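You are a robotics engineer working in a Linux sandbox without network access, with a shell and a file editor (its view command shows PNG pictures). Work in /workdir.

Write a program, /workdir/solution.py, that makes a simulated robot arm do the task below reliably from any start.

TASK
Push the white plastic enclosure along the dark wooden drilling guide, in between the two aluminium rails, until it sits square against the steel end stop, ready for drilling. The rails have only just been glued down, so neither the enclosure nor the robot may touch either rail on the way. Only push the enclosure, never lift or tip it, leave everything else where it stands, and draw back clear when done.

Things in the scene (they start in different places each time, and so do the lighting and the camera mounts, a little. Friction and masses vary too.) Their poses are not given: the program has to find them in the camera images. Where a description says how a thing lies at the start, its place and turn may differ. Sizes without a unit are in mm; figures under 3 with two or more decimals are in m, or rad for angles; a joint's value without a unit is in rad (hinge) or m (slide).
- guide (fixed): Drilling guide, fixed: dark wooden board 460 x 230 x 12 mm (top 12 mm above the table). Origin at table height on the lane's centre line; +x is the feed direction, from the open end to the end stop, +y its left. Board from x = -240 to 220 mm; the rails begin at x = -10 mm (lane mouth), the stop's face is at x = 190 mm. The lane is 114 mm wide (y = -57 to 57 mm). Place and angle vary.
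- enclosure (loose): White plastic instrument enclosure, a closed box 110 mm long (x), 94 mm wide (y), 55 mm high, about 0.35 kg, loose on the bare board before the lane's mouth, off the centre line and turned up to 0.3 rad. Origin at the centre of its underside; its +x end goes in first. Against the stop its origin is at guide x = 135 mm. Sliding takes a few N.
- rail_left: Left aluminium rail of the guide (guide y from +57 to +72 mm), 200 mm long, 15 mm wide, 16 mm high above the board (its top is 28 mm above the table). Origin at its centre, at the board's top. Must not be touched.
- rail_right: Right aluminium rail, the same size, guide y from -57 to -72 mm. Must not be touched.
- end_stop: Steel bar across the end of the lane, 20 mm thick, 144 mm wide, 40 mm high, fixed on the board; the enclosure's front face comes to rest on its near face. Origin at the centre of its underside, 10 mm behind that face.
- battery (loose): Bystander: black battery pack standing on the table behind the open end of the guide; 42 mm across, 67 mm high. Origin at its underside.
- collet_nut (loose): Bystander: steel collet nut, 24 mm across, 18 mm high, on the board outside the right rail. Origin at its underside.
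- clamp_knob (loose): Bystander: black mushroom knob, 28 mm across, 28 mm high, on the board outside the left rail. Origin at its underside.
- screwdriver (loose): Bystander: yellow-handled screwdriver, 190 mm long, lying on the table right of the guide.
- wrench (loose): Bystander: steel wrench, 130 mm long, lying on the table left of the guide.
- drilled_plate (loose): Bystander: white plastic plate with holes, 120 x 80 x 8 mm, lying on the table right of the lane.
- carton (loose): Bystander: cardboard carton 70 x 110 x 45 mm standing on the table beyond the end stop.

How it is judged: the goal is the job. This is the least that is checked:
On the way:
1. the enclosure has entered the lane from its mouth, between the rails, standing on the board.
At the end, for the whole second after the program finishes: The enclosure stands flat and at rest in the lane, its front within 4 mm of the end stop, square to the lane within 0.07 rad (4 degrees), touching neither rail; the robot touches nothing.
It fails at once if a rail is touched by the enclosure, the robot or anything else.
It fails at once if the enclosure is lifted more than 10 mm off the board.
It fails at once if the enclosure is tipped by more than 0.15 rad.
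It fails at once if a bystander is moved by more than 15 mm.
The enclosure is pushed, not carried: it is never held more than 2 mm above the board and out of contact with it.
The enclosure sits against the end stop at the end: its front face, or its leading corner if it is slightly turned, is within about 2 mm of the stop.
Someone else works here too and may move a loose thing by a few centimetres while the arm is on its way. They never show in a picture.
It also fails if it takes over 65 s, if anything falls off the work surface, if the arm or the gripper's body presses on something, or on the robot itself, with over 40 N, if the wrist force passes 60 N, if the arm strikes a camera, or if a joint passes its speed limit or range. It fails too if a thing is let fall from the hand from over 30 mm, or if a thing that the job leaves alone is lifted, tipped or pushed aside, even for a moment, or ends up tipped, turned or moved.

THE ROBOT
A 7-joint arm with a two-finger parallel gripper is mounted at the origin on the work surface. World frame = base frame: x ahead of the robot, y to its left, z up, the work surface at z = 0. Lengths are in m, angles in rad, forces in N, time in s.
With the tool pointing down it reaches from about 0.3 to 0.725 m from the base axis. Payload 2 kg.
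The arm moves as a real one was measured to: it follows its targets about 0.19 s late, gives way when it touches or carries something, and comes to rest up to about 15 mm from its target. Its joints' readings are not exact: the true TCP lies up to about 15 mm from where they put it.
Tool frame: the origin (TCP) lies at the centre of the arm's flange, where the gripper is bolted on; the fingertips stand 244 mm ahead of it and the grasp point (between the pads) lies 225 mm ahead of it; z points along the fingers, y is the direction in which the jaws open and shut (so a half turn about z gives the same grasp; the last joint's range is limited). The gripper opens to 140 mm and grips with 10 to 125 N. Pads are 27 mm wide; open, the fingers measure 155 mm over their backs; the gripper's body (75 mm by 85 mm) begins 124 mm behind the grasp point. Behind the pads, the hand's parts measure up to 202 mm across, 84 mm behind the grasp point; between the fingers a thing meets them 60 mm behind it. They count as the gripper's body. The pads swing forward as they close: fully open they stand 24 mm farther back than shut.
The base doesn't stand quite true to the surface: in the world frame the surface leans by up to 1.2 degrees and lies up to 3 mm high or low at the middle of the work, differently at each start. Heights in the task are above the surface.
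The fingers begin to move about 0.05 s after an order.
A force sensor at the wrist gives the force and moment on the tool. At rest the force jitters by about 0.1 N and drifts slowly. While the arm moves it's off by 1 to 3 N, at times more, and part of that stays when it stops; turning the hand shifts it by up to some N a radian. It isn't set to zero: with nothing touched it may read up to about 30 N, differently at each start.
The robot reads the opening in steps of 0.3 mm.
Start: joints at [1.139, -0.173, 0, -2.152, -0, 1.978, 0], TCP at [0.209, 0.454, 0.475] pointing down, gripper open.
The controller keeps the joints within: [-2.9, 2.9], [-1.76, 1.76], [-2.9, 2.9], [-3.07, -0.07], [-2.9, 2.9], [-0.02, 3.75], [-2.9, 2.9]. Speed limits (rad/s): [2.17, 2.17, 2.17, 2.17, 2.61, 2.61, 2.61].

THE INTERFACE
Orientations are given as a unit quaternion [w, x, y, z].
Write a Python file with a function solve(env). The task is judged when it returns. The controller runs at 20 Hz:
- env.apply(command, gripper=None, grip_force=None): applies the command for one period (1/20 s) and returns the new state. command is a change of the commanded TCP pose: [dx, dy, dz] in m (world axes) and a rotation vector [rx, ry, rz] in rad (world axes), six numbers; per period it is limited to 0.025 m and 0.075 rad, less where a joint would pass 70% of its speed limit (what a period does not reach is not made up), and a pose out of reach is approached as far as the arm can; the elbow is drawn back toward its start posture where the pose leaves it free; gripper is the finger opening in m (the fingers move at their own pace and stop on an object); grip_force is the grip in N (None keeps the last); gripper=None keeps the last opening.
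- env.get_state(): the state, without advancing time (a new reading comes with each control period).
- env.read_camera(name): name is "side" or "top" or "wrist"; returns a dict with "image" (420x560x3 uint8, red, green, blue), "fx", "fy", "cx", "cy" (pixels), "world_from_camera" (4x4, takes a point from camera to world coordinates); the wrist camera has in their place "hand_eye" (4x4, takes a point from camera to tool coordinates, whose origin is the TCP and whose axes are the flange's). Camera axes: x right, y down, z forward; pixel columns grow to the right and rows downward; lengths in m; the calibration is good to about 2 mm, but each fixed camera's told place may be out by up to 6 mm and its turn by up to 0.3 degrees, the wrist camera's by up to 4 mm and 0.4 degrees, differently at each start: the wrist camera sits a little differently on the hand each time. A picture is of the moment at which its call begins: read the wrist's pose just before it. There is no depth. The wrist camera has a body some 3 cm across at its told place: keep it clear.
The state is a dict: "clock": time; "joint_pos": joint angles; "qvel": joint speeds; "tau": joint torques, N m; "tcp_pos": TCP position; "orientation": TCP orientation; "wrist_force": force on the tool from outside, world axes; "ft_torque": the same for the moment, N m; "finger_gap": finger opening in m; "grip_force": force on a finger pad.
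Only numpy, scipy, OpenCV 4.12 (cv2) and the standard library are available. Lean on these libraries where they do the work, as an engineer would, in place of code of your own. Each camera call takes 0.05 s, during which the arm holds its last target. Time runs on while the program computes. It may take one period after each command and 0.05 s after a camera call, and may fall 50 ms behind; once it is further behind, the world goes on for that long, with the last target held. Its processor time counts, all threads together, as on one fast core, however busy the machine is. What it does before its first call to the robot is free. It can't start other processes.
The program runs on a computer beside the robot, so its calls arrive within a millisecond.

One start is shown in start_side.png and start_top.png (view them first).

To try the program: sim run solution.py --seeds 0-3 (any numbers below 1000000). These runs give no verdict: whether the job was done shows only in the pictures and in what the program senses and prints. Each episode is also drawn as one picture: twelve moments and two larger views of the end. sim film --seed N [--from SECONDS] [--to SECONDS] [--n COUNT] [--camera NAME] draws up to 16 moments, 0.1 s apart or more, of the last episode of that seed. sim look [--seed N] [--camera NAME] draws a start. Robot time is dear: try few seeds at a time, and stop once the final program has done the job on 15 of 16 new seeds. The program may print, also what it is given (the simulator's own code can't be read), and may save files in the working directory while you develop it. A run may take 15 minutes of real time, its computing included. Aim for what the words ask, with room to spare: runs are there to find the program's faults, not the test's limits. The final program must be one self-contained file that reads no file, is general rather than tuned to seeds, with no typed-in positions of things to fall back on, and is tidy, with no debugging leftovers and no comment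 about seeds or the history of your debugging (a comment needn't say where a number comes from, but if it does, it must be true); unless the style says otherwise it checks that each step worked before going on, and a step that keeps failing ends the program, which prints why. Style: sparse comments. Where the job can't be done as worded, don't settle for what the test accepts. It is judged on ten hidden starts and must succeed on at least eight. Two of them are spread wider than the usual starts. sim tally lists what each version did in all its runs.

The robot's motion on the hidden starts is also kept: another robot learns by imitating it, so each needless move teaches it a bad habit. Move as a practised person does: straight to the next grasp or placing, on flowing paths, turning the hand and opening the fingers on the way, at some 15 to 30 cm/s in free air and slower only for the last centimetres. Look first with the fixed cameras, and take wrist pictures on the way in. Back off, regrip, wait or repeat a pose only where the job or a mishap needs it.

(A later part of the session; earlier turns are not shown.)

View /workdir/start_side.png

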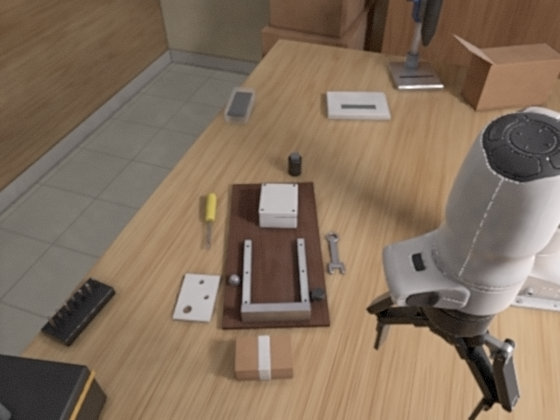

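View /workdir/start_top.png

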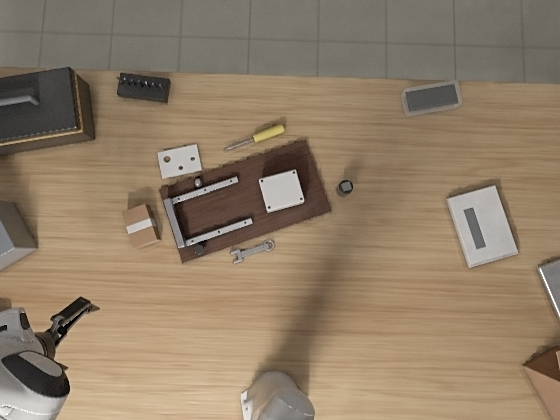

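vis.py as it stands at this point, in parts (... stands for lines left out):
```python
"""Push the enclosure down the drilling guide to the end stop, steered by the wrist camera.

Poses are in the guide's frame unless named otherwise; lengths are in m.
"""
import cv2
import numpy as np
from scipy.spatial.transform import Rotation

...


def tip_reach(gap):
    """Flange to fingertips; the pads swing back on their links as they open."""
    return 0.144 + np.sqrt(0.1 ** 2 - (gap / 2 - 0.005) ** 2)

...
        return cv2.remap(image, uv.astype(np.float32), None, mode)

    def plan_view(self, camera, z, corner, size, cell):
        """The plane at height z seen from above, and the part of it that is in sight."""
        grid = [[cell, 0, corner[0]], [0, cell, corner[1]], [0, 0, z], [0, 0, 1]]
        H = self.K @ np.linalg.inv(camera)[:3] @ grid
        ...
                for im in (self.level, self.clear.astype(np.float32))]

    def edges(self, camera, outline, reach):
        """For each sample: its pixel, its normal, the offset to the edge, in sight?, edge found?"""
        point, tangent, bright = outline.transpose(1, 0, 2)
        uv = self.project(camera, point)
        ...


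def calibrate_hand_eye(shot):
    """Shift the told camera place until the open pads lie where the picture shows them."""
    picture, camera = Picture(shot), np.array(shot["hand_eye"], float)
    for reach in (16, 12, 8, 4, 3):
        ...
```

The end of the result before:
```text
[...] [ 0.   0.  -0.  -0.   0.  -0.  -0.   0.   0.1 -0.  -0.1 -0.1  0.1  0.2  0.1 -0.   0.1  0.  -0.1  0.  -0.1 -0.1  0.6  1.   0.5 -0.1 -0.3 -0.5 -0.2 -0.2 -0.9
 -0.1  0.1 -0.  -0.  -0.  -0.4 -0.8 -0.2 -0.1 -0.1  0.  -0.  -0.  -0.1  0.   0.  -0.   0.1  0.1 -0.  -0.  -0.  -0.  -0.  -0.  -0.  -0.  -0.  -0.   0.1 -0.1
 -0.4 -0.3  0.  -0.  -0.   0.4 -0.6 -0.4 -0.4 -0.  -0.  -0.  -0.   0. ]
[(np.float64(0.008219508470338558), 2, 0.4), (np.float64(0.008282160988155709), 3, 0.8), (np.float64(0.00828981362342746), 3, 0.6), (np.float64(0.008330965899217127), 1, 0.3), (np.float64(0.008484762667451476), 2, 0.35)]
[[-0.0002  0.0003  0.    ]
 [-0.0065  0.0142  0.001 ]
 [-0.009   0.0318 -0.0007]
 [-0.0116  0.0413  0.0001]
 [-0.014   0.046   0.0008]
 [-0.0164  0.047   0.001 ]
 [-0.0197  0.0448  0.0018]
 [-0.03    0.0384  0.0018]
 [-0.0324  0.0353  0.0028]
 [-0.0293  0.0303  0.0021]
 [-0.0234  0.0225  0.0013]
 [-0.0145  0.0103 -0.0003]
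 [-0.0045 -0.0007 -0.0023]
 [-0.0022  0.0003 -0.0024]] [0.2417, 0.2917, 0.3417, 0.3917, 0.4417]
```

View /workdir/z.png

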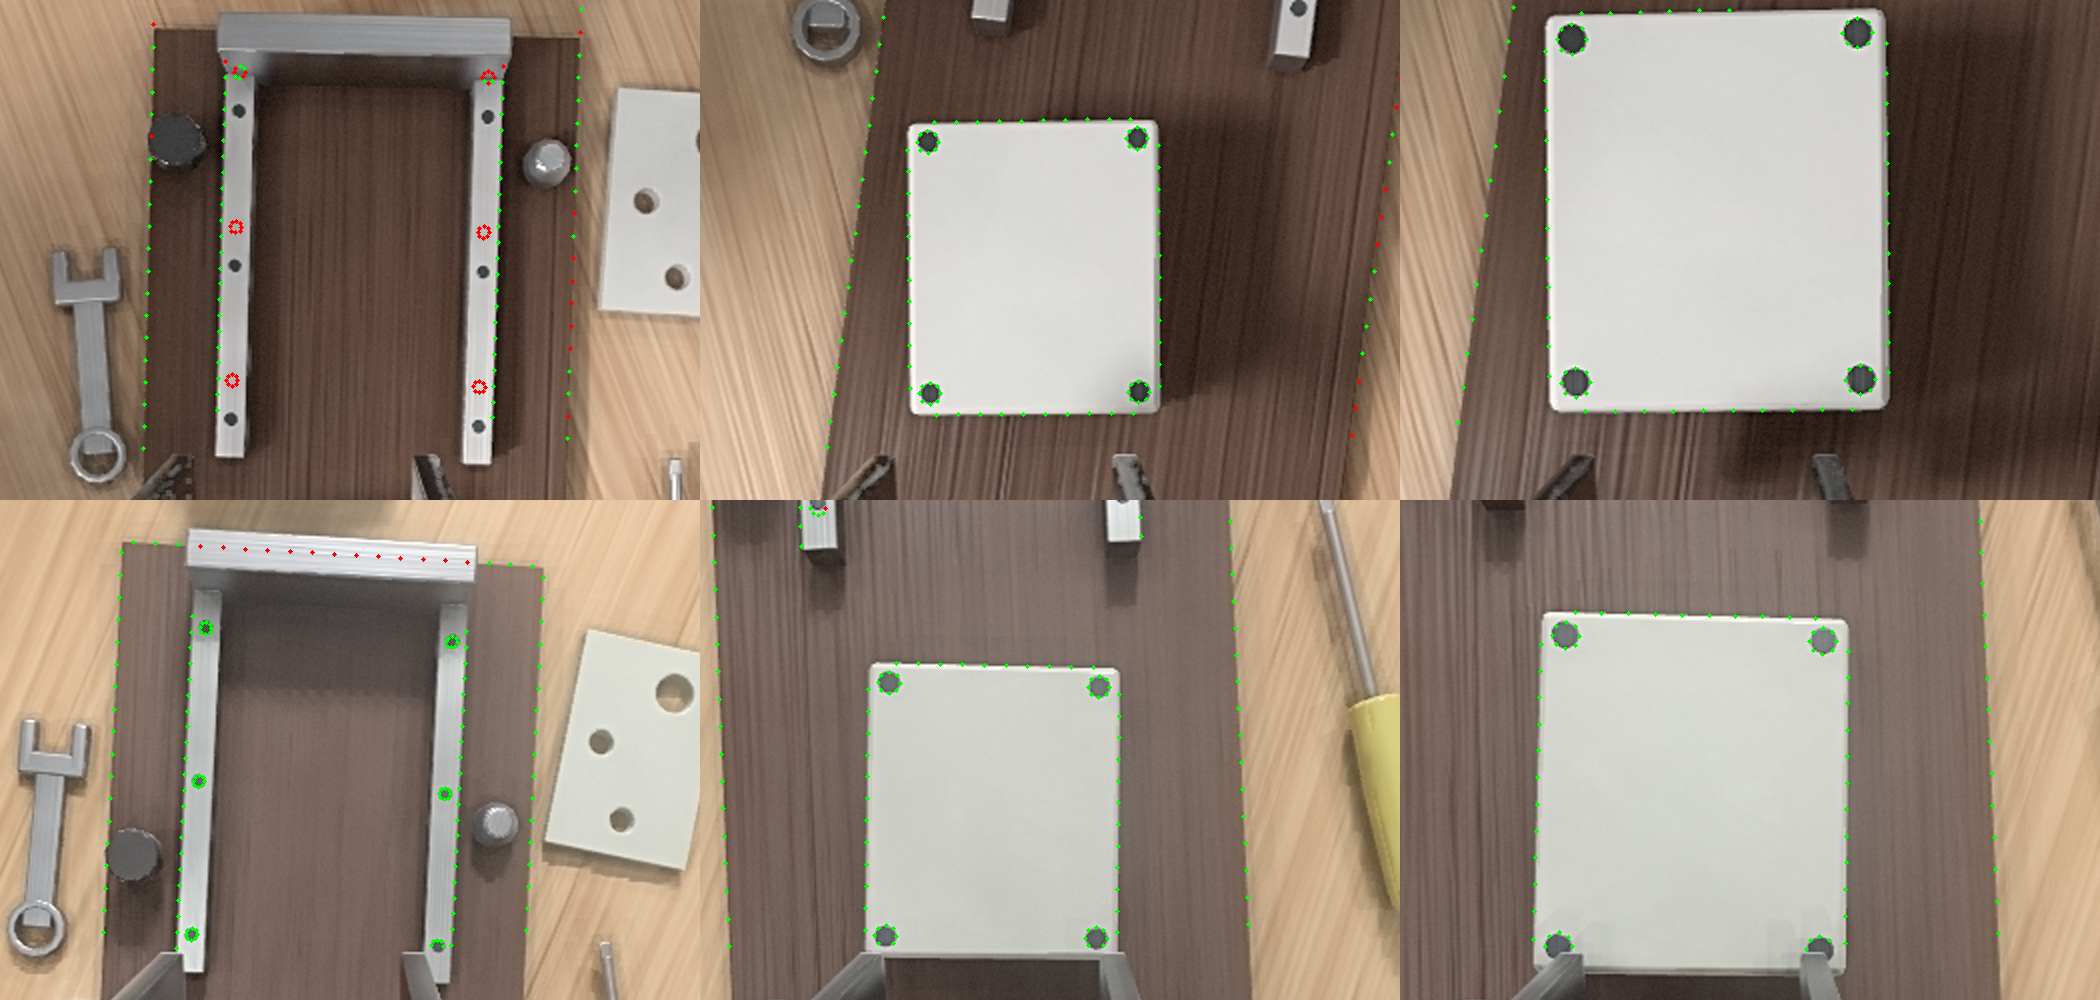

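```bash
cd /workdir; cat > solution.py <<'E'
"""Push the enclosure down the drilling guide to the end stop, steered by the wrist camera.

Two spread fingertips push on the back face and steer. If the enclosure stands too far off for
that, one pad first pushes it in from the side. Poses are in the guide's frame, lengths in m;
"box" is the enclosure's (x, y, yaw).
"""
import cv2
import numpy as np
from scipy.spatial.transform import Rotation

cv2.setNumThreads(1)

BOARD_BACK, BOARD_FRONT, BOARD_HALF, BOARD_TOP = -0.240, 0.220, 0.115, 0.012
MOUTH, STOP, STOP_BACK = -0.010, 0.190, 0.210
LANE_HALF, RAIL_OUTER, RAIL_TOP = 0.057, 0.072, 0.028
HALF_LEN, HALF_WID, LID = 0.055, 0.047, 0.067
SEATED = STOP - HALF_LEN
PAD_HALF, PAD_THICK, OPEN = 0.0135, 0.0075, 0.140

PERIOD, TIME_LIMIT = 0.05, 58.0
PUSH_GAP, PUSH_HEIGHT, HOVER_HEIGHT, STANDOFF = 0.060, 0.041, 0.092, 0.009
LEAN = 0.1  # the fingertips lead, so that they touch the enclosure low down
GYRATION_SQ = 0.0038  # turning by w rad per m of travel takes a push GYRATION_SQ * w off centre
MAX_LEVER, MAX_CRAB, MAX_SIDE_TURN = 0.037, 0.6, 11.0


class Failure(Exception):
    pass


# Geometry

def pose(rotation, position):
    T = np.eye(4)
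    T[:3, :3], T[:3, 3] = rotation, position
    return T


def turn(rotvec):
    return cv2.Rodrigues(np.asarray(rotvec, float))[0]


def rotvec_of(R):
    return Rotation.from_matrix(R).as_rotvec()


def planar(x, y, yaw):
    return pose(turn([0, 0, yaw]), [x, y, 0])


def transform(T, points):
    return np.asarray(points) @ T[:3, :3].T + T[:3, 3]


def wrap(angle):
    return (angle + np.pi) % (2 * np.pi) - np.pi


def limited(vector, size):
    return vector * min(1, size / max(np.linalg.norm(vector), 1e-9))


def compose(a, b):
    return np.append(transform(planar(*a), [b[0], b[1], 0])[:2], a[2] + b[2])


def relative(a, b):
    return np.append(turn([0, 0, -a[2]])[:2, :2] @ (b[:2] - a[:2]), wrap(b[2] - a[2]))


def tip_reach(gap):
    """Flange to fingertips; the pads swing back on their links as they open."""
    return 0.144 + np.sqrt(0.1 ** 2 - (gap / 2 - 0.005) ** 2)


def hand_rotation(yaw):
    """Fingers down, jaws across the heading, wrist camera ahead."""
    return turn([0, 0, yaw]) @ turn([0, np.pi - LEAN, 0])


def flat(hand):
    return np.append(hand[:2, 3], np.arctan2(-hand[0, 1], hand[1, 1]))


# Vision. An outline is an array of samples: point, tangent, side toward which the picture brightens.

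def line(a, b, bright, step=0.008):
    a, b = np.array(a, float), np.array(b, float)
    length = np.linalg.norm(b - a)
    n = max(2, int(length / step))
    return np.array([[a + (b - a) * (i + 0.5) / n, (b - a) / length, bright] for i in range(n)])


def screws(xs, half_span, z, radius):
    angles = np.arange(8) * np.pi / 4
    return np.array([[[x + radius * c, y + radius * s, z], [-s, c, 0], [c, s, 0]]
                     for x in xs for y in (half_span, -half_span)
                     for c, s in zip(np.cos(angles), np.sin(angles))])


def rim(back, front, half, z, sign, step):
    """A rectangle's edges, brighter outside (sign 1) or inside (sign -1), without the corners."""
    c = 0.006
    return np.concatenate(
        [line([back + c, s * half, z], [front - c, s * half, z], [0, s * sign, 0], step) for s in (1, -1)]
        + [line([x, c - half, z], [x, half - c, z], [s * sign, 0, 0], step) for x, s in ((front, 1), (back, -1))])


def pad_outline():
    z, parts = tip_reach(OPEN), []
    for s in (1, -1):
        y = s * OPEN / 2
        parts += [line([-PAD_HALF, y, z], [PAD_HALF, y, z], [0, -s, 0], 0.002),
                  line([PAD_HALF, y, z - 0.025], [PAD_HALF, y, z], [1, 0, 0], 0.003),
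                  line([-PAD_HALF, y, z], [-PAD_HALF, y + s * 0.7 * PAD_THICK, z], [-1, 0, 0], 0.001)]
    return np.concatenate(parts)


PADS = pad_outline()
PARTS = [rim(BOARD_BACK, BOARD_FRONT, BOARD_HALF, BOARD_TOP, 1, 0.012),
         np.concatenate([line([MOUTH, s * RAIL_OUTER, RAIL_TOP], [STOP - 0.01, s * RAIL_OUTER, RAIL_TOP], [0, -s, 0])
                         for s in (1, -1)]),
         screws((0.010, 0.090, 0.170), 0.0645, RAIL_TOP, 0.003),
         rim(-HALF_LEN, HALF_LEN, HALF_WID, LID - 0.002, -1, 0.008),
         screws((-0.047, 0.047), 0.039, LID, 0.0038)]
BOARD_EDGE, RAIL_EDGE, RAIL_SCREW, LID_EDGE, LID_SCREW = (
    np.repeat(np.arange(5), [len(p) for p in PARTS]) == k for k in range(5))
MODEL, ON_BOX = np.concatenate(PARTS), LID_EDGE | LID_SCREW
BOX_HULL = [[i * (HALF_LEN + 0.002), j * (HALF_WID + 0.002), z]
            for i in (1, -1) for j in (1, -1) for z in (BOARD_TOP, LID)]


class Picture:
    def __init__(self, shot):
        self.K = np.array([[shot["fx"], 0, shot["cx"]], [0, shot["fy"], shot["cy"]], [0, 0, 1]])
        blue = shot["image"][..., 2].astype(np.float32)
        self.level = cv2.GaussianBlur(np.sqrt(blue + 4), (0, 0), 0.8)
        self.clear = np.zeros(blue.shape, np.uint8)
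        self.clear[3:-3, 3:-3] = 1

    def project(self, camera, points):
        p = (np.asarray(points) - camera[:3, 3]) @ camera[:3, :3] @ self.K.T
        return p[..., :2] / np.maximum(p[..., 2:], 1e-3)

    @staticmethod
    def sample(image, uv, mode=cv2.INTER_LINEAR):
        return cv2.remap(image, uv.astype(np.float32), None, mode)

    def mask_fingers(self, hand_eye, gap):
        y, z = gap / 2 - 0.004, tip_reach(gap)
        side = np.array([[-PAD_HALF - 0.004, y, z], [PAD_HALF, y, z], [0.07, y / 2, z]])
        between = self.project(hand_eye, np.vstack([side, side[::-1] * [1, -1, 1]])).astype(np.int32)
        self.clear[between[0, 1]:] = 0
        cv2.fillConvexPoly(self.clear, between, 1)

    def plan_view(self, camera, z, corner, size, cell):
        """The plane at height z seen from above, and the part of it that is in sight."""
        grid = [[cell, 0, corner[0]], [0, cell, corner[1]], [0, 0, z], [0, 0, 1]]
        H = self.K @ np.linalg.inv(camera)[:3] @ grid
        view, clear = (cv2.warpPerspective(im, H, size, flags=cv2.INTER_LINEAR | cv2.WARP_INVERSE_MAP)
                       for im in (self.level, self.clear.astype(np.float32)))
        return view, clear > 0.99

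    def edges(self, camera, outline, reach):
        """For each sample: its pixel, its normal, the offset to the edge, in sight?, edge found?"""
        point, tangent, bright = outline.transpose(1, 0, 2)
        uv = self.project(camera, point)
        along = self.project(camera, point + 1e-3 * tangent) - uv
        normal = along[:, ::-1] * [1, -1] / np.linalg.norm(along, axis=1, keepdims=True)
        normal *= np.sign((normal * (self.project(camera, point + 1e-3 * bright) - uv)).sum(1))[:, None]
        steps = np.arange(-reach - 2, reach + 3)
        probes = uv[:, None] + steps[:, None] * normal[:, None]
        profile, clear = self.sample(self.level, probes), self.sample(self.clear, probes, cv2.INTER_NEAREST)
        slope = (profile[:, 2:] - profile[:, :-2]) / 2 * clear[:, 1:-1]
        peak = 1 + slope[:, 1:-1].argmax(1)
        a, b, c = (slope[np.arange(len(uv)), peak + k] for k in (-1, 0, 1))
        offset = peak - reach - 1 + 0.5 * (c - a) / np.maximum(2 * b - a - c, 1e-6)
        in_sight = clear[:, reach:reach + 5].all(1)
        found = in_sight & (b > 0.3) & (b >= a) & (b >= c)
        return uv, normal, offset * found, in_sight, found


def best_match(view, in_sight, cell, radius, angles, regions):
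    """Where a pattern of bright and dark regions fits a plan view best, as (x, y, angle)."""
    n = int(radius / cell)
    X, Y = np.meshgrid(*[np.arange(-n, n + 1) * cell] * 2)
    view = ((view - view[in_sight].sum() / max(in_sight.sum(), 1)) * in_sight).astype(np.float32)
    best = (-np.inf, 0, 0, 0)
    for a in angles:
        masks = regions(np.cos(a) * X + np.sin(a) * Y, np.cos(a) * Y - np.sin(a) * X)
        pattern = sum(weight * mask / mask.sum() for weight, mask in masks).astype(np.float32)
        _, score, _, (i, j) = cv2.minMaxLoc(cv2.matchTemplate(view, pattern, cv2.TM_CCORR))
        best = max(best, (score, (i + n) * cell, (j + n) * cell, a))
    return np.array(best[1:])


def guide_regions(x, y):
    y = abs(y)
    inside = np.minimum.reduce([x - BOARD_BACK, BOARD_FRONT - x, BOARD_HALF - y])
    metal = (x > MOUTH) & (x < STOP_BACK) & (y < RAIL_OUTER) & ((y > LANE_HALF) | (x > STOP))
    wood = (inside > 0) & ~metal & ((x > -0.04) | (inside < 0.02))
    return (1, metal), (1, (inside < 0) & (inside > -0.015)), (-2, wood)


def lid_regions(x, y):
    inside = np.minimum(HALF_LEN - abs(x), HALF_WID - abs(y))
    return (1, (inside > 0) & (inside < 0.02)), (-1, (inside < 0) & (inside > -0.012))


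def find_guide(picture, camera, centre, spread, angles, cell):
    """The camera's pose in the guide's frame, from its pose in a frame in which the guide lies flat."""
    half = np.add(spread, 0.28)
    corner = np.subtract(centre, half)
    view = picture.plan_view(camera, 0.02, corner, tuple((2 * half / cell).astype(int)), cell)
    guide = best_match(*view, cell, 0.28, angles, guide_regions) + [*corner, 0]
    return np.linalg.inv(planar(*guide)) @ camera


def find_enclosure(picture, camera, centre_x, cell=0.003):
    corner = (centre_x - 0.18, -0.18)
    view = picture.plan_view(camera, LID, corner, (120, 120), cell)
    return best_match(*view, cell, 0.087, np.arange(-0.66, 0.67, 0.06), lid_regions) + [*corner, 0]


def slide_to_screws(picture, camera):
    """Long edges leave the place along the lane open; the rails' screws settle it."""
    options = [planar(dx, 0, 0) @ camera for dx in np.arange(-0.04, 0.04, 0.0015)]
    return max(options, key=lambda c: picture.edges(c, MODEL[RAIL_SCREW], 2)[4].sum())


def robust_step(J, residual, prior, prior_error, reach):
    weight = np.ones(len(residual))
    for scale in (reach / 2, reach / 4, max(reach / 8, 0.7)):
        info = prior + (J.T * weight) @ J
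        step = np.linalg.solve(info, (J.T * weight) @ residual - prior @ prior_error)
        weight = 1 / (1 + ((residual - J @ step) / scale) ** 2) ** 2
    return step, info


def calibrate_hand_eye(shot):
    """Shift the told camera place until the open pads lie where the picture shows them."""
    picture, camera = Picture(shot), np.array(shot["hand_eye"], float)
    for reach in (16, 12, 8, 4, 3):
        uv, normal, offset, _, found = picture.edges(camera, PADS, reach)
        J = np.stack([((picture.project(camera, PADS[:, 0] - d) - uv) * normal).sum(1) / 1e-4
                      for d in 1e-4 * np.eye(3)], 1)
        camera[:3, 3] += robust_step(J[found], offset[found], np.eye(3) / 0.01 ** 2, np.zeros(3), reach)[0]
    if (found & (abs(offset) < 1.5)).mean() < 0.5:
        print("the pads are not clear in the wrist picture; using the camera's told place")
        return np.array(shot["hand_eye"], float)
    return camera


def nudged(camera, box, step):
    return pose(turn(step[3:6]) @ camera[:3, :3], camera[:3, 3] + step[:3]), box + step[6:]


def scene_outline(box):
    outline = MODEL.copy()
    outline[ON_BOX] = MODEL[ON_BOX] @ turn([0, 0, box[2]]).T
    outline[ON_BOX, 0, :2] += box[:2]
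    return outline


class Fit:
    """Camera pose (6) and box (3) fitted to a picture's edges, from a guess and its covariance."""

    def __init__(self, picture, camera, box, covariance, reaches, use=True):
        prior, total = np.linalg.inv(covariance), np.zeros(9)
        for reach in reaches:
            outline = scene_outline(box)
            uv, normal, offset, in_sight, found = picture.edges(camera, outline, reach)
            self.in_sight = in_sight & use & self.visible(picture, camera, box, outline, uv)
            found &= self.in_sight
            moved = [nudged(camera, box, d) for d in 1e-5 * np.eye(9)]
            J = np.stack([((picture.project(c, scene_outline(b)[:, 0]) - uv) * normal).sum(1) / 1e-5
                          for c, b in moved], 1)
            step, info = robust_step(J[found], offset[found], prior, total, reach)
            camera, box = nudged(camera, box, step)
            total += step
        self.camera, self.box, self.covariance = camera, box, np.linalg.inv(info)
        self.agree = found & (abs(offset - J @ step) < 1.2)

    @staticmethod
    def visible(picture, camera, box, outline, uv):
        hidden = np.zeros_like(picture.clear)
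        hull = cv2.convexHull(picture.project(camera, transform(planar(*box), BOX_HULL)).astype(np.int32))
        cv2.fillConvexPoly(hidden, hull, 1)
        uncovered = ON_BOX | (picture.sample(hidden, uv[None], cv2.INTER_NEAREST)[0] == 0)
        # A bright part's top edge is only sharp where the face below it is turned away from the camera.
        sharp = ((camera[:3, 3] - outline[:, 0]) * outline[:, 2]).sum(1) > -0.01
        return uncovered & (sharp | ~(RAIL_EDGE | LID_EDGE))

    def shows(self, part, count, share):
        return self.agree[part].sum() >= max(count, share * self.in_sight[part].sum())


# Pushing mechanics

def rail_clearance(box):
    """Least sideways gap between a rail and the part of the enclosure that has reached the mouth."""
    x, y, yaw = box
    c, s, gap = np.cos(yaw), np.sin(yaw), np.inf
    for side in (1, -1):
        middle_x, middle_y = x - side * HALF_WID * s, y + side * HALF_WID * c
        start = max(-HALF_LEN, (MOUTH - 0.003 - middle_x) / c)
        if start <= HALF_LEN:
            gap = min(gap, *(LANE_HALF - side * (middle_y + t * s) for t in (start, HALF_LEN)))
    return gap


def run_up(box):
    return MOUTH - HALF_LEN - 0.008 - box[0]


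def steering(box, settle, authority=1.0):
    """Sideways travel and turn per m pushed that centre the box by the mouth, with both tips on it."""
    distance = max(run_up(box), settle)
    crab, rate = -box[1] / distance - box[2] / 2, -box[2] / distance
    demand = max(abs(GYRATION_SQ * rate + HALF_LEN * crab) / MAX_LEVER, abs(crab) / MAX_CRAB)
    scale = 1 / max(1, demand / authority)
    return crab * scale, rate * scale


def forecast(box, authority, stride=0.003):
    """Least rail clearance to expect when pushing on from here."""
    (x, y, yaw), least = box, np.inf
    for _ in range(int((max(run_up(box), 0) + 0.04) / stride)):
        crab, rate = steering((x, y, yaw), 0.018, authority)
        c, s = np.cos(yaw), np.sin(yaw)
        x, y, yaw = x + stride * (c - crab * s), y + stride * (s + crab * c), yaw + stride * rate
        least = min(least, rail_clearance((x, y, yaw)))
    return least


def plan_side_push(box, rates):
    """The sideways travel, and turn per m of it, that leave the least for the steering to do."""
    arm = GYRATION_SQ / HALF_LEN + max(run_up(box), 0) / 2
    weights = np.array([[1, arm], [0.3, 0], [0, 0.3 * 0.07]])
    error, effects = weights @ box[1:], weights @ np.array([np.ones_like(rates), rates])
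    travel = -error @ effects / (effects ** 2).sum(0)
    best = np.linalg.norm(error[:, None] + effects * travel, axis=0).argmin()
    return travel[best], rates[best]


class Robot:
    """Drives the fingertips in the guide's frame and keeps track of the guide and the enclosure."""

    def __init__(self, env):
        self.env = env
        self.hand_eye = calibrate_hand_eye(env.read_camera("wrist"))
        self.survey()
        self.state = env.get_state()
        self.gaps = [self.state["finger_gap"]] * 3
        self.target = self.tips_in_world()
        self.sent, self.lagged = [self.target] * 3, self.target.copy()
        self.slack = np.zeros(6)
        self.velocity, self.spin = np.zeros(3), np.zeros(3)
        self.commanded_at = self.modelled_at = self.looked_at = self.state["clock"]
        self.guide_seen_at = self.box_seen_at = -np.inf
        self.last_camera, self.locked, self.carried = self.camera(), False, None

    def survey(self):
        covariance = np.diag([0.02, 0.02, 0.005, 0.01, 0.01, 0.05, 0.01, 0.01, 0.1]) ** 2
        for name in ("top", "top", "side"):
            shot = self.env.read_camera(name)
            picture, mount = Picture(shot), np.array(shot["world_from_camera"])
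            camera = find_guide(picture, mount, (0.55, 0), (0.25, 0.35), np.radians(np.arange(0, 360, 5)), 0.006)
            fit = Fit(picture, camera, find_enclosure(picture, camera, -0.12), covariance, (4, 3, 2))
            if fit.shows(~ON_BOX, 60, 0.4) and fit.shows(LID_EDGE, 12, 0.5):
                self.from_world, self.box = fit.camera @ np.linalg.inv(mount), fit.box
                self.covariance = np.diag([0.012, 0.012, 0.012, 0.02, 0.02, 0.03, 0.005, 0.005, 0.05]) ** 2
                return
        raise Failure("the guide and the enclosure are not found by the fixed cameras")

    @property
    def clock(self):
        return self.state["clock"]

    @property
    def force(self):
        return self.from_world[:3, :3] @ self.state["wrist_force"]

    def flange(self):
        return pose(Rotation.from_quat(self.state["orientation"], scalar_first=True).as_matrix(),
                    self.state["tcp_pos"])

    def tips_in_world(self):
        return self.flange() @ pose(np.eye(3), [0, 0, tip_reach(self.state["finger_gap"])])

    def camera(self):
        return self.from_world @ self.flange() @ self.hand_eye

    def hand(self):
        return self.from_world @ self.tips_in_world()

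    def hand_ahead(self):
        """Where the fingertips will be once the arm has caught up with its target."""
        return self.from_world @ pose(turn(self.slack[3:]) @ self.target[:3, :3], self.target[:3, 3] + self.slack[:3])

    def box_ahead(self):
        return self.box if self.carried is None else compose(flat(self.hand_ahead()), self.carried)

    def seeing(self, within=0.7):
        return self.clock - min(self.guide_seen_at, self.box_seen_at) < within

    def sense(self, state):
        self.state = state
        if self.clock > TIME_LIMIT:
            raise Failure("out of time")
        while self.modelled_at < self.clock - PERIOD / 2:
            self.modelled_at += PERIOD
            self.sent = self.sent[1:] + [self.target]
            self.lagged[:3, 3] += 0.4 * (self.sent[0][:3, 3] - self.lagged[:3, 3])
            R = self.lagged[:3, :3]
            self.lagged[:3, :3] = turn(0.4 * rotvec_of(self.sent[0][:3, :3] @ R.T)) @ R
        tips = self.tips_in_world()
        slack = np.append(tips[:3, 3] - self.lagged[:3, 3], rotvec_of(tips[:3, :3] @ self.lagged[:3, :3].T))
        self.slack += 0.2 * (slack - self.slack)
        if self.carried is not None:
            self.box = compose(flat(self.hand()), self.carried)

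    def drive(self, velocity, spin, gap):
        """One period at this fingertip velocity and spin, with a wrist picture when one is due."""
        dt = np.clip(self.clock + PERIOD - self.commanded_at, PERIOD, 2 * PERIOD)
        self.commanded_at = self.clock + PERIOD
        self.velocity += limited(velocity - self.velocity, 0.9 * dt)
        self.spin += limited(spin - self.spin, 4.0 * dt)
        self.gaps = self.gaps[1:] + [self.gaps[-1] + np.clip(gap - self.gaps[-1], -0.15 * dt, 0.15 * dt)]
        to_world, old = self.from_world[:3, :3].T, self.target
        rotation = limited(to_world @ self.spin * dt, 0.074)
        R = turn(rotation) @ old[:3, :3]
        swing = old[:3, 2] * tip_reach(self.gaps[-2]) - R[:, 2] * tip_reach(self.gaps[-1])
        shift = limited(to_world @ self.velocity * dt + swing, 0.0249)
        self.target = pose(R, old[:3, 3] + shift - swing)
        self.sense(self.env.apply(np.append(shift, rotation), gripper=self.gaps[0]))
        x, y = self.hand()[:2, 3]
        if self.clock - self.looked_at > 3.5 * PERIOD and (self.locked or (x < 0.1 and abs(y) < 0.2)):
            self.look()

    def look(self):
        self.sense(self.env.get_state())
        self.looked_at, camera = self.clock, self.camera()
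        picture = Picture(self.env.read_camera("wrist"))
        picture.mask_fingers(self.hand_eye, self.state["finger_gap"])
        self.widen_covariance(camera)
        fit = self.track(picture, camera) if self.locked else self.lock_on(picture, camera)
        if fit:
            self.from_world = fit.camera @ np.linalg.inv(camera) @ self.from_world
            self.box, self.covariance = fit.box, fit.covariance
            if self.carried is not None:
                self.carried = relative(flat(self.hand()), self.box)
        self.last_camera = self.camera()
        self.sense(self.env.get_state())

    def widen_covariance(self, camera):
        moved = camera[:3, 3] - self.last_camera[:3, 3]
        distance = np.linalg.norm(moved)
        angle = np.linalg.norm(rotvec_of(camera[:3, :3] @ self.last_camera[:3, :3].T))
        F = np.eye(9)
        F[:3, 3:6] = np.cross(np.eye(3), moved).T
        noise = [0.0004 + 0.03 * distance + 0.01 * angle] * 3 + [0.001 + 0.05 * distance + 0.03 * angle] * 3
        self.covariance = F @ self.covariance @ F.T + np.diag(noise + [0.004, 0.004, 0.04]) ** 2

    def lock_on(self, picture, camera):
        camera = find_guide(picture, camera, (0, 0), (0.05, 0.05), (-0.05, 0, 0.05), 0.004)
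        camera = Fit(picture, camera, self.box, self.covariance, (10, 6, 3), ~ON_BOX & ~RAIL_SCREW).camera
        fit = Fit(picture, slide_to_screws(picture, camera), self.box, self.covariance, (4, 3), ~ON_BOX)
        self.locked = fit.shows(~ON_BOX, 35, 0.5) and fit.shows(RAIL_SCREW, 12, 0.6)
        return fit if self.locked else None

    def track(self, picture, camera):
        fit = Fit(picture, camera, self.box, self.covariance, (10, 5, 3))
        if not fit.shows(ON_BOX, 0, 0.7):
            guess = find_enclosure(picture, camera, self.box[0])
            fit = Fit(picture, camera, guess, self.covariance, (10, 5, 3))
        box_seen = fit.shows(ON_BOX, 28, 0.7)
        if not box_seen:
            fit = Fit(picture, camera, self.box, self.covariance, (6, 3), ~ON_BOX)
        if not fit.shows(~ON_BOX, 8, 0.35):
            return None
        self.guide_seen_at = self.clock
        if box_seen:
            self.box_seen_at = self.clock
        return fit

    def pull(self, place, height, gain):
        """Velocity and spin toward a place (x, y, yaw) and height, turning the way the last joint allows."""
        hand, joints = self.hand_ahead(), self.state["joint_pos"]
        goal, yaw = np.append(place[:2], height), flat(hand)[2]
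        x, y, _ = transform(np.linalg.inv(self.from_world), goal)
        free_turn = joints[6] + np.arctan2(y, x) - joints[0]
        yaw_error = wrap(place[2] - yaw)
        if abs(yaw_error) > np.pi / 2:
            yaw_error = free_turn - wrap(free_turn - yaw_error)
        tilt_error = rotvec_of(hand_rotation(yaw) @ hand[:3, :3].T)
        return gain * (goal - hand[:3, 3]), gain * (tilt_error + [0, 0, yaw_error])

    def head_for(self, place, height, gap, speed=0.28):
        velocity, spin = self.pull(place, height, 4.0)
        braking = np.sqrt(2 * 0.5 * np.linalg.norm(velocity) / 4.0)
        self.drive(limited(velocity, min(speed, braking)), limited(spin, 1.3), gap)

    def push(self, twist, gap):
        """Move the hand as one with the box, at a twist (forward, sideways, turn) in the box's frame."""
        box, hand = self.box_ahead(), flat(self.hand_ahead())
        velocity, spin = self.pull(hand, PUSH_HEIGHT, 1.5)
        velocity += turn([0, 0, box[2]]) @ [*twist[:2], 0] + np.cross([0, 0, twist[2]], [*(hand - box)[:2], 0])
        skew = wrap(box[2] - hand[2])
        spin[2] += twist[2] + 2.0 * (skew - np.clip(skew, -0.02, 0.02))
        self.drive(velocity, spin, gap)

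    def on_box(self):
        return relative(self.box, flat(self.hand()))

    def touch(self):
        if self.carried is None:
            self.carried = relative(flat(self.hand()), self.box)


# The job

class Stance:
    """Where the hand stands, in the box's frame, to push from behind (side 0) or from one side."""

    def __init__(self, box, authority):
        self.box = box
        if run_up(box) < -0.03 or forecast(box, authority) > 0.007:
            self.side, self.gap = 0, PUSH_GAP
            self.place = np.array([-HALF_LEN - PAD_HALF - STANDOFF, 0, 0])
        else:
            travel, self.rate = plan_side_push(box, np.linspace(-MAX_SIDE_TURN, MAX_SIDE_TURN, 45))
            self.side, self.gap = -np.sign(travel), OPEN
            self.place = np.array([np.clip(0.0033 * self.rate, -0.036, 0.036),
                                   self.side * (HALF_WID + STANDOFF + 0.003 - OPEN / 2), 0])

    def outdated(self, box):
        return np.linalg.norm((box - self.box) * [1, 1, 0.1]) > 0.012


def finger_clearance(place, gap):
    """Least distance in plan from the pads, at a place in the box's frame, to the enclosure."""
    pads = [[i * PAD_HALF, j * (gap / 2 + t), 0] for i in (1, -1) for j in (1, -1) for t in (0, PAD_THICK)]
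    return (abs(transform(planar(*place), pads)[:, :2]) - [HALF_LEN, HALF_WID]).max(1).min()


def rise(robot, height):
    place = flat(robot.hand_ahead())
    while robot.hand()[2, 3] < height - 0.012:
        robot.head_for(place, height, robot.gaps[-1])


def approach(robot):
    """Fly in over the lane and come down beside the enclosure, following it if it is moved."""
    stance, rest, waited = Stance(robot.box, 0.7), robot.force, 0
    while True:
        hand = robot.hand()
        low = hand[2, 3] < LID + 0.008
        if stance.outdated(robot.box):
            if low:
                rise(robot, HOVER_HEIGHT)
            stance = Stance(robot.box, 0.7)
        goal = compose(robot.box, stance.place)
        miss = np.linalg.norm((stance.place - robot.on_box()) * [1, 1, 0.05])
        clear = robot.seeing() and finger_clearance(robot.on_box(), robot.state["finger_gap"]) > 0.003
        if clear and miss < 0.012 or low and miss < 0.02:
            height = PUSH_HEIGHT
        else:
            height = HOVER_HEIGHT + (0 if robot.locked else 0.03) + 0.15 * min(miss, 0.1)
        robot.head_for(goal, height, stance.gap, 0.28 if miss > 0.012 else 0.15)
        if hand[2, 3] < PUSH_HEIGHT + 0.005 and miss < 0.006:
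            return stance
        if robot.force[2] - rest[2] > 8:
            rise(robot, HOVER_HEIGHT)
            print("the fingers met something on the way down")
            return None
        rest = rest + (0.01 if low else 0.15) * (robot.force - rest)
        waited += PERIOD * (miss < 0.03)
        if waited > 3:
            rise(robot, HOVER_HEIGHT + 0.05)
            print("no clear view or way down beside the enclosure")
            robot.locked = False
            robot.covariance[:6, :6] += np.diag([0.01, 0.01, 0.01, 0.02, 0.02, 0.02]) ** 2
            return None


def push_sideways(robot, stance):
    """Push with the inside of one pad, then slip back behind the enclosure. Returns the next stance."""
    side, deadline = stance.side, robot.clock + 5
    rates = np.clip(stance.rate + np.linspace(-3, 3, 13), -MAX_SIDE_TURN, MAX_SIDE_TURN)
    while robot.clock < deadline and robot.seeing():
        if side * robot.on_box()[1] + OPEN / 2 - HALF_WID < 0.001:
            robot.touch()
        box = robot.box_ahead()
        travel, rate = plan_side_push(box, rates)
        if -side * travel < 0.0015 or rail_clearance(box + [0, -side * 0.004, 0]) < min(0.004, rail_clearance(box)):
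            break
        speed = -side * np.clip(3 * abs(travel), 0.015, 0.05)
        robot.push([0, speed, speed * rate * (robot.carried is not None)], OPEN)
    robot.carried = None
    behind, deadline = -HALF_LEN - PAD_HALF - STANDOFF, robot.clock + 4
    while robot.clock < deadline:
        place, gap = robot.on_box(), robot.state["finger_gap"]
        free = OPEN / 2 - HALF_WID - abs(place[1]) > 0.002
        past = finger_clearance(place, min(gap, 2 * HALF_WID)) > 0.003 and place[0] < behind + STANDOFF
        if past and gap < PUSH_GAP + 0.003 and abs(place[1]) < 0.003:
            following = Stance(robot.box, 0.85)
            if following.side == 0:
                return following
            break
        goal = compose(robot.box, [behind if free else place[0], 0, 0])
        robot.head_for(goal, PUSH_HEIGHT, PUSH_GAP if past else robot.gaps[-1], 0.18)
    rise(robot, HOVER_HEIGHT)
    return None


def push_to_stop(robot):
    """Steer the enclosure down the lane. Returns what went wrong, or None once it bears on the stop."""
    sliding, speed, deadline = robot.force[0], 0.03, robot.clock + 15
    while robot.clock < deadline:
        place = robot.on_box()
        if finger_clearance(place, PUSH_GAP) < 0.001:
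            robot.touch()
        box, resistance = robot.box_ahead(), sliding - robot.force[0]
        if robot.box[0] < SEATED - 0.008:
            sliding += 0.08 * (robot.force[0] - sliding)
            if resistance > 9:
                return "the enclosure is blocked"
        elif resistance > 4:
            return None
        if not robot.seeing():
            return "the enclosure or the guide is lost from view"
        if abs(place[1]) > 0.012 or abs(place[2]) > 0.2:
            return "the fingers have slipped on the enclosure"
        if run_up(box) < 0.015 and forecast(box, 1.0) < 0.003:
            return "the enclosure would come too near a rail"
        aligned = abs(box[1]) + HALF_LEN * abs(box[2]) < 0.004
        wanted = 0.09 if aligned and robot.carried is not None else 0.04
        speed = min(wanted, speed + 0.005, 0.015 + 1.8 * max(SEATED - 0.006 - box[0], 0))
        crab, rate = steering(box, max(0.018, 0.5 * speed))
        if robot.carried is None:
            crab, rate = -place[1] / 0.02, 0
        elif box[0] > SEATED - 0.002:
            crab, rate = 0, 0
        robot.push(speed * np.array([1, crab, rate]), PUSH_GAP)
    return "the enclosure did not reach the stop"


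def draw_back(robot, height):
    """Leave the back face level, so as not to drag it up, then rise."""
    robot.carried = None
    goal, deadline = compose(robot.box, [-HALF_LEN - PAD_HALF - 0.022, robot.on_box()[1], 0]), robot.clock + 2
    while finger_clearance(robot.on_box(), PUSH_GAP) < 0.002 and robot.clock < deadline:
        robot.head_for(goal, PUSH_HEIGHT, PUSH_GAP, 0.1)
    while robot.hand()[2, 3] < height - 0.006 and robot.clock < deadline + 2:
        robot.head_for(goal, height, PUSH_GAP, 0.22)


def seated(robot):
    x, _, yaw = robot.box
    return robot.seeing() and SEATED - x < 0.002 and abs(yaw) < 0.035 and rail_clearance(robot.box) > 0.002


def do_job(robot):
    for _ in range(5):
        stance = approach(robot)
        if stance and stance.side:
            stance = push_sideways(robot, stance)
        if not stance:
            continue
        trouble = push_to_stop(robot)
        draw_back(robot, HOVER_HEIGHT if trouble else 0.15)
        if seated(robot):
            print(f"done: {1e3 * (SEATED - robot.box[0]):.1f} mm from the stop, {robot.box[2]:.3f} rad off square, "
                  f"{1e3 * rail_clearance(robot.box):.1f} mm from the nearer rail")
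            return
        print(trouble or "the enclosure is not seated against the stop")
    raise Failure("the enclosure is not in place after five tries")


def solve(env):
    try:
        do_job(Robot(env))
    except Failure as failure:
        print("stopped:", failure)
E
cat > hook.py <<'E'

import pickle,time,sys
LOG=[];PICS=[]
_drive,_look,_solve=Robot.drive,Robot.look,solve
def drive(self,v,s,g):
    _drive(self,v,s,g)
    f=sys._getframe(1)
    while f.f_code.co_name in('head_for','push'):f=f.f_back
    h=self.hand()
    LOG.append(dict(t=self.clock,ph=f.f_code.co_name,hand=np.r_[flat(h),h[2,3]],ahead=np.r_[flat(self.hand_ahead()),self.hand_ahead()[2,3]],box=self.box.copy(),rel=self.on_box(),F=self.force,gap=self.state['finger_gap'],v=self.velocity.copy(),slack=self.slack.copy(),q=self.state['joint_pos'],tcp=self.state['tcp_pos'],clr=rail_clearance(self.box),car=self.carried is not None,tilt=rotvec_of(hand_rotation(flat(h)[2])@h[:3,:3].T)))
Robot.drive=drive
def wrapm(name):
    o=getattr(Robot,name)
    def f(self,p,c):
        t=time.process_time();b=self.box.copy();P=self.covariance.copy();r=o(self,p,c)
        PICS.append(dict(t=self.clock,name=name,img=self.env.last['image'],K=p.K,clear=np.packbits(p.clear),c0=c,b0=b,P=P,cpu=time.process_time()-t,fit=r and dict(r.__dict__)))
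        return r
    setattr(Robot,name,f)
wrapm('track');wrapm('lock_on')
class Env:
    def __init__(s,e):s.e=e;s.apply=e.apply;s.get_state=e.get_state;s.first={}
    def read_camera(s,n):s.last=s.e.read_camera(n);s.first.setdefault(n,s.last);return s.last
def solve(env):
    e=Env(env)
    try:_solve(e)
    finally:
        name='r/%d.pkl'%(time.time()*100%1e7)
        pickle.dump(dict(log=LOG,pics=PICS,first=e.first,end={n:env.read_camera(n) for n in('top','side','wrist')}),open(name,'wb'))
        np.set_printoptions(precision=3,suppress=True)
        ph=[(l['ph'],round(l['t'],1),l['box']) for i,l in enumerate(LOG) if i==0 or l['ph']!=LOG[i-1]['ph']]
        print(name,'minclr %.1f'%(1e3*min(l['clr'] for l in LOG)),'nofit',[round(p['t'],1) for p in PICS if not p['fit']],'cpu %.3f'%max(p['cpu'] for p in PICS))
        print('; '.join('%s %s %s'%p for p in ph))
E
cat > show.py <<'E'
import pickle,sys,numpy as np
np.set_printoptions(precision=1,suppress=True,linewidth=220,formatter={'float':lambda x:'%6.1f'%x})
d=pickle.load(open(sys.argv[1],'rb'));k=int(sys.argv[2]) if len(sys.argv)>2 else 3
t0=float(sys.argv[3]) if len(sys.argv)>3 else 0;t1=float(sys.argv[4]) if len(sys.argv)>4 else 99
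for l in d['log'][::k]:
  if t0<=l['t']<=t1: print('%5.2f %-8s'%(l['t'],l['ph'][:8]),'H',l['hand']*1e3,'B',l['box']*1e3,'R',l['rel']*1e3,'F',l['F']-d['log'][-1]['F'],'S',l['slack'][:3]*1e3,'g%.0f'%(l['gap']*1e3),int(l['car']))
E
mkdir -p r; cat solution.py hook.py > dev.py; sim run dev.py --seeds 1-1; python3 show.py r/$(ls -t r|head -1)
```

```text
seed 1: ran (12.65 s, 0.05 s of it while the program computed)
  peaks (forces smoothed over 0.04 s; joint_speed as a share of its limit): {'wrist_N': 4.99, 'joint_speed': 0.39}
  printed:
    done: -0.4 mm from the stop, -0.001 rad off square, 6.6 mm from the nearer rail
    r/1890415.pkl minclr 6.6 nofit [] cpu 0.016
    approach 0.1 [-0.128 -0.007 -0.051]; push_to_stop 4.5 [-0.129 -0.006 -0.053]; draw_back 9.9 [0.135 0.003 0.002]
seed 1 drawn, picture: /workdir/pics/film_17_1.png
1 run
 0.15 approach H [ 588.8  134.3 2352.3  253.8] B [-128.3   -6.9  -50.8] R [ 709.1  177.4 2403.1] F [  -2.7   -1.8   -0.5] S [   0.0   -0.0    0.0] g140 0
 0.30 approach H [ 587.9  133.3 2347.3  251.0] B [-128.3   -6.9  -50.8] R [ 708.2  176.4 2398.1] F [  -1.8   -1.1   -0.7] S [  -0.1    0.5   -0.4] g133 0
 0.45 approach H [ 578.2  126.1 2280.6  245.7] B [-128.3   -6.9  -50.8] R [ 698.9  168.7 2331.4] F [  -0.5   -0.6   -0.3] S [   0.1    4.5   -2.5] g111 0
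 0.60 approach H [ 548.4  115.6 2132.6  242.0] B [-128.3   -6.9  -50.8] R [ 669.7  156.7 2183.4] F [  -0.9   -1.8   -0.5] S [   1.3   10.0   -3.3] g88 0
 0.75 approach H [ 506.1  105.5 1946.4  237.8] B [-128.3   -6.9  -50.8] R [ 627.9  144.5 1997.2] F [  -1.8   -2.4   -3.5] S [   3.9   12.9   -3.0] g66 0
 0.90 approach H [ 462.1   98.0 1752.7  233.7] B [-128.3   -6.9  -50.8] R [ 584.3  134.7 1803.5] F [  -2.0   -1.1   -0.4] S [   6.6   13.1   -2.1] g60 0
 1.05 approach H [ 418.9   93.5 1558.7  228.1] B [-128.3   -6.9  -50.8] R [ 541.5  128.0 1609.5] F [  -2.2    1.3    1.3] S [   7.9   11.9   -1.3] g60 0
 1.20 approach H [ 376.3   89.8 1364.5  222.1] B [-128.3   -6.9  -50.8] R [ 499.1  122.2 1415.3] F [  -2.1   -0.2   -1.4] S [   7.6   10.1   -1.0] g60 0
 1.35 approach H [ 333.8   86.5 1170.0  216.5] B [-128.3   -6.9  -50.8] R [ 456.8  116.7 1220.8] F [  -1.8    0.3    0.4] S [   6.4    8.0   -0.7] g60 0
 1.50 approach H [ 291.8   83.4  975.6  211.4] B [-128.3   -6.9  -50.8] R [ 415.0  111.5 1026.4] F [  -1.6    0.4   -1.0] S [   4.4    5.8   -0.2] g60 0
 1.65 approach H [ 250.8   79.0  781.0  207.2] B [-128.3   -6.9  -50.8] R [ 374.4  105.0  831.8] F [   1.5    0.8   -1.1] S [   2.3    4.2    0.8] g60 0
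 1.80 approach H [ 209.6   74.0  587.4  202.9] B [-128.3   -6.9  -50.8] R [ 333.4   97.9  638.2] F [   1.1    1.3    1.9] S [   0.3    3.0    2.2] g60 0
 1.95 approach H [ 167.9   69.8  395.4  195.4] B [-128.3   -6.9  -50.8] R [ 291.9   91.6  446.2] F [  -0.0   -1.7   -1.5] S [  -1.7    1.7    2.8] g60 0
 2.10 approach H [ 126.1   66.5  216.4  187.5] B [-128.3   -6.9  -50.8] R [ 250.4   86.2  267.2] F [   0.2    0.7   -1.0] S [  -4.3   -0.1    2.2] g60 0
 2.30 approach H [  94.6   67.6   60.5  180.2] B [-128.3   -6.9  -50.8] R [ 218.9   85.7  111.3] F [  -0.8   -1.4   -0.2] S [  -8.7   -1.4    2.0] g60 0
 2.50 approach H [  48.3   56.7  -31.8  173.8] B [-128.3   -6.9  -50.8] R [ 173.2   72.4   19.0] F [   0.3   -1.1   -0.3] S [ -11.7   -0.8    3.5] g60 0
 2.70 approach H [   1.8   44.1  -65.1  163.9] B [-128.3   -6.9  -50.8] R [ 127.4   57.5  -14.4] F [  -1.4    0.4    0.8] S [ -13.7    2.0    5.1] g60 0
 2.90 approach H [ -48.6   29.6  -70.9  151.8] B [-128.3   -6.9  -50.8] R [  77.8   40.5  -20.1] F [   0.7    0.6   -0.3] S [ -13.6    3.6    5.9] g60 0
 3.10 approach H [-102.2   16.2  -67.9  138.1] B [-129.4   -5.3  -54.5] R [  26.0   23.0  -13.4] F [  -0.7    0.2   -1.1] S [ -11.4    2.9    5.8] g60 0
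 3.30 approach H [-150.3    8.0  -63.5  125.0] B [-128.9   -5.5  -53.5] R [ -22.1   12.3  -10.0] F [   0.3   -0.1   -1.4] S [ -10.8    1.6    5.7] g60 0
 3.50 approach H [-186.3    1.5  -58.2  111.2] B [-128.8   -5.6  -54.0] R [ -57.8    3.9   -4.1] F [  -0.1    0.4   -1.6] S [ -10.3    0.1    5.0] g60 0
 3.70 approach H [-202.9   -3.5  -54.0   98.1] B [-128.8   -5.7  -53.7] R [ -74.0   -1.8   -0.3] F [  -0.2    0.4   -2.3] S [  -8.2   -2.2    2.1] g60 0
 3.90 approach H [-203.1   -4.3  -50.4   84.3] B [-128.7   -5.8  -54.1] R [ -74.3   -2.6    3.7] F [   1.2    1.2   -1.0] S [  -6.5   -1.6    2.1] g60 0
 4.10 approach H [-203.2   -4.3  -48.8   62.7] B [-128.7   -5.9  -54.1] R [ -74.5   -2.5    5.3] F [   0.8    0.4   -1.6] S [  -7.1    0.8    4.1] g60 0
 4.30 approach H [-206.0   -5.6  -51.6   47.0] B [-128.7   -5.9  -53.0] R [ -77.2   -3.8    1.5] F [   0.5   -0.3   -1.3] S [  -5.4    1.1    2.5] g60 0
 4.50 push_to_ H [-207.4   -6.9  -55.4   41.3] B [-128.7   -6.0  -53.2] R [ -78.5   -5.2   -2.2] F [   0.5    0.1   -0.3] S [  -3.3    1.3    1.0] g60 0
 4.70 push_to_ H [-205.2   -8.9  -55.6   37.8] B [-128.8   -6.0  -53.9] R [ -76.1   -7.0   -1.7] F [  -0.4    0.3   -1.4] S [  -0.3    0.9   -0.7] g60 0
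 4.90 push_to_ H [-198.0   -9.2  -47.2   36.2] B [-128.8   -6.0  -53.7] R [ -69.0   -6.9    6.6] F [   0.6    0.4   -0.5] S [   2.9    0.8   -2.7] g60 0
 5.10 push_to_ H [-191.2   -7.8  -36.8   37.0] B [-123.0   -3.9  -36.1] R [ -68.0   -6.4   -0.7] F [   0.5    0.0   -1.3] S [   4.8    0.5   -3.5] g60 1
 5.30 push_to_ H [-182.9   -6.9  -28.4   38.0] B [-114.7   -2.6  -26.9] R [ -68.1   -6.1   -1.5] F [  -0.3    0.7   -0.9] S [   5.1    0.1   -3.6] g60 1
 5.50 push_to_ H [-174.2   -6.7  -21.9   38.5] B [-106.1   -2.1  -19.5] R [ -68.0   -5.9   -2.5] F [  -0.5    0.6   -1.2] S [   5.0    0.3   -3.5] g60 1
 5.70 push_to_ H [-164.3   -6.6  -16.1   38.7] B [ -96.2   -1.6  -13.7] R [ -68.0   -5.9   -2.4] F [  -0.1    0.8   -1.7] S [   5.2    0.1   -3.6] g60 1
 5.90 push_to_ H [-151.7   -6.5  -12.1   38.8] B [ -83.6   -1.3   -9.7] R [ -68.0   -5.9   -2.4] F [   0.8    0.8   -1.4] S [   5.7   -0.5   -3.8] g60 1
 6.10 push_to_ H [-136.1   -6.4   -9.6   39.0] B [ -68.0   -0.9   -7.2] R [ -68.0   -5.9   -2.4] F [   0.5    0.4   -1.0] S [   6.1   -1.1   -3.9] g60 1
 6.30 push_to_ H [-117.9   -6.5   -7.3   39.1] B [ -49.9   -0.9   -4.8] R [ -68.0   -5.9   -2.5] F [   0.0    0.1   -1.8] S [   6.5   -1.1   -4.0] g60 1
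 6.50 push_to_ H [ -99.1   -6.4   -5.5   39.3] B [ -31.1   -0.6   -3.5] R [ -68.0   -6.0   -2.0] F [  -0.7    0.1   -1.6] S [   6.6   -0.4   -3.9] g60 1
 6.70 push_to_ H [ -80.9   -5.8   -4.4   39.5] B [ -12.8   -0.0   -2.9] R [ -68.1   -6.0   -1.5] F [  -1.1    2.3   -0.4] S [   6.5    0.0   -3.8] g60 1
 6.90 push_to_ H [ -62.8   -5.3   -3.6   39.6] B [   5.3    0.6   -2.1] R [ -68.0   -6.0   -1.5] F [  -0.0    0.3   -1.7] S [   6.2    0.2   -3.8] g60 1
 7.10 push_to_ H [ -44.6   -4.9   -2.8   39.7] B [  23.5    0.9   -1.3] R [ -68.0   -5.9   -1.4] F [   0.7    0.7   -0.7] S [   6.0    0.4   -3.6] g60 1
 7.30 push_to_ H [ -26.5   -4.7   -2.6   39.8] B [  41.5    1.2   -0.2] R [ -68.0   -5.9   -2.4] F [  -0.9    0.9   -1.7] S [   5.7    0.6   -3.5] g60 1
 7.50 push_to_ H [  -8.3   -4.5   -2.9   39.9] B [  59.7    1.4   -0.1] R [ -68.1   -5.9   -2.8] F [  -0.3    0.5    0.1] S [   5.5    0.8   -3.4] g60 1
 7.70 push_to_ H [   9.6   -4.4   -3.5   40.0] B [  77.7    1.5   -0.3] R [ -68.1   -5.9   -3.1] F [  -0.5    0.7   -0.4] S [   5.2    1.0   -3.3] g60 1
 7.90 push_to_ H [  27.5   -4.2   -3.7   40.1] B [  95.6    1.6   -0.8] R [ -68.1   -5.9   -3.0] F [   0.2    0.6   -0.6] S [   4.9    1.2   -3.2] g60 1
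 8.10 push_to_ H [  41.9   -3.7   -3.6   40.1] B [ 110.0    2.1   -1.0] R [ -68.1   -5.9   -2.6] F [   0.6    0.8   -0.3] S [   4.2    1.9   -3.1] g60 1
 8.30 push_to_ H [  50.8   -3.1   -3.6   40.1] B [ 118.9    2.7    0.0] R [ -68.1   -5.8   -3.6] F [   0.7    0.8   -0.2] S [   3.3    2.2   -3.0] g60 1
 8.50 push_to_ H [  56.2   -2.7   -3.8   40.1] B [ 124.3    3.2   -1.0] R [ -68.1   -5.9   -2.8] F [  -0.1    0.2   -1.0] S [   2.7    1.8   -3.0] g60 1
 8.70 push_to_ H [  59.9   -2.6   -3.4   40.1] B [ 128.0    3.3   -0.2] R [ -68.1   -5.9   -3.2] F [  -0.1    0.6   -1.3] S [   2.2    1.3   -3.1] g60 1
 8.90 push_to_ H [  62.7   -2.6   -2.9   40.1] B [ 130.8    3.3    0.2] R [ -68.1   -5.9   -3.1] F [  -0.1    0.8   -1.1] S [   1.9    0.8   -3.2] g60 1
 9.10 push_to_ H [  65.3   -2.7   -2.4   40.2] B [ 133.4    3.3    1.1] R [ -68.0   -5.9   -3.5] F [  -0.4    0.6   -1.3] S [   1.7    0.3   -3.3] g60 1
 9.30 push_to_ H [  67.4   -2.7   -2.1   40.2] B [ 135.5    3.3    1.2] R [ -68.1   -5.9   -3.3] F [  -1.5    0.6   -0.8] S [   1.8   -0.2   -3.4] g60 1
 9.50 push_to_ H [  67.4   -2.7   -2.7   40.3] B [ 135.4    3.3    1.5] R [ -68.0   -5.9   -4.3] F [  -2.1    0.5   -1.5] S [   2.4   -1.9   -3.5] g60 1
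 9.70 push_to_ H [  67.5   -2.7   -3.0   40.4] B [ 135.4    3.3    1.6] R [ -68.0   -5.9   -4.6] F [  -3.3    0.6   -1.6] S [   3.2   -4.3   -3.6] g60 1
 9.90 draw_bac H [  67.5   -2.7   -3.2   40.5] B [ 135.4    3.3    2.0] R [ -67.9   -5.8   -5.2] F [  -4.5    0.9   -1.7] S [   4.2   -6.8   -3.6] g60 0
10.10 draw_bac H [  67.1   -2.6   -4.0   40.6] B [ 135.4    3.3    2.6] R [ -68.3   -5.7   -6.5] F [  -0.0    0.1   -0.8] S [   3.7   -5.7   -3.7] g60 0
10.30 draw_bac H [  64.1   -1.7   -9.3   40.8] B [ 135.4    3.3    2.6] R [ -71.2   -4.9  -11.9] F [  -0.5   -0.3   -0.5] S [   1.2   -0.1   -3.9] g60 0
10.50 draw_bac H [  55.3   -2.3  -12.1   43.2] B [ 135.3    3.3    0.9] R [ -80.0   -5.6  -13.0] F [   0.1   -0.3   -0.9] S [  -0.1    2.3   -3.9] g60 0
10.70 draw_bac H [  49.0   -3.5   -9.8   61.3] B [ 135.3    3.3   -0.1] R [ -86.3   -6.9   -9.7] F [  -0.2    0.9   -0.5] S [   0.6    1.9   -9.2] g60 0
10.90 draw_bac H [  47.2   -7.3   -5.4  105.0] B [ 135.3    3.4   -0.6] R [ -88.1  -10.7   -4.7] F [   0.9   -0.1    1.5] S [   2.9    2.0  -11.6] g60 0
11.10 draw_bac H [  47.6   -8.0   -1.5  140.7] B [ 135.4    3.3   -0.8] R [ -87.8  -11.4   -0.7] F [   0.4    1.0    1.1] S [   5.1    2.8   -6.1] g60 0
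```

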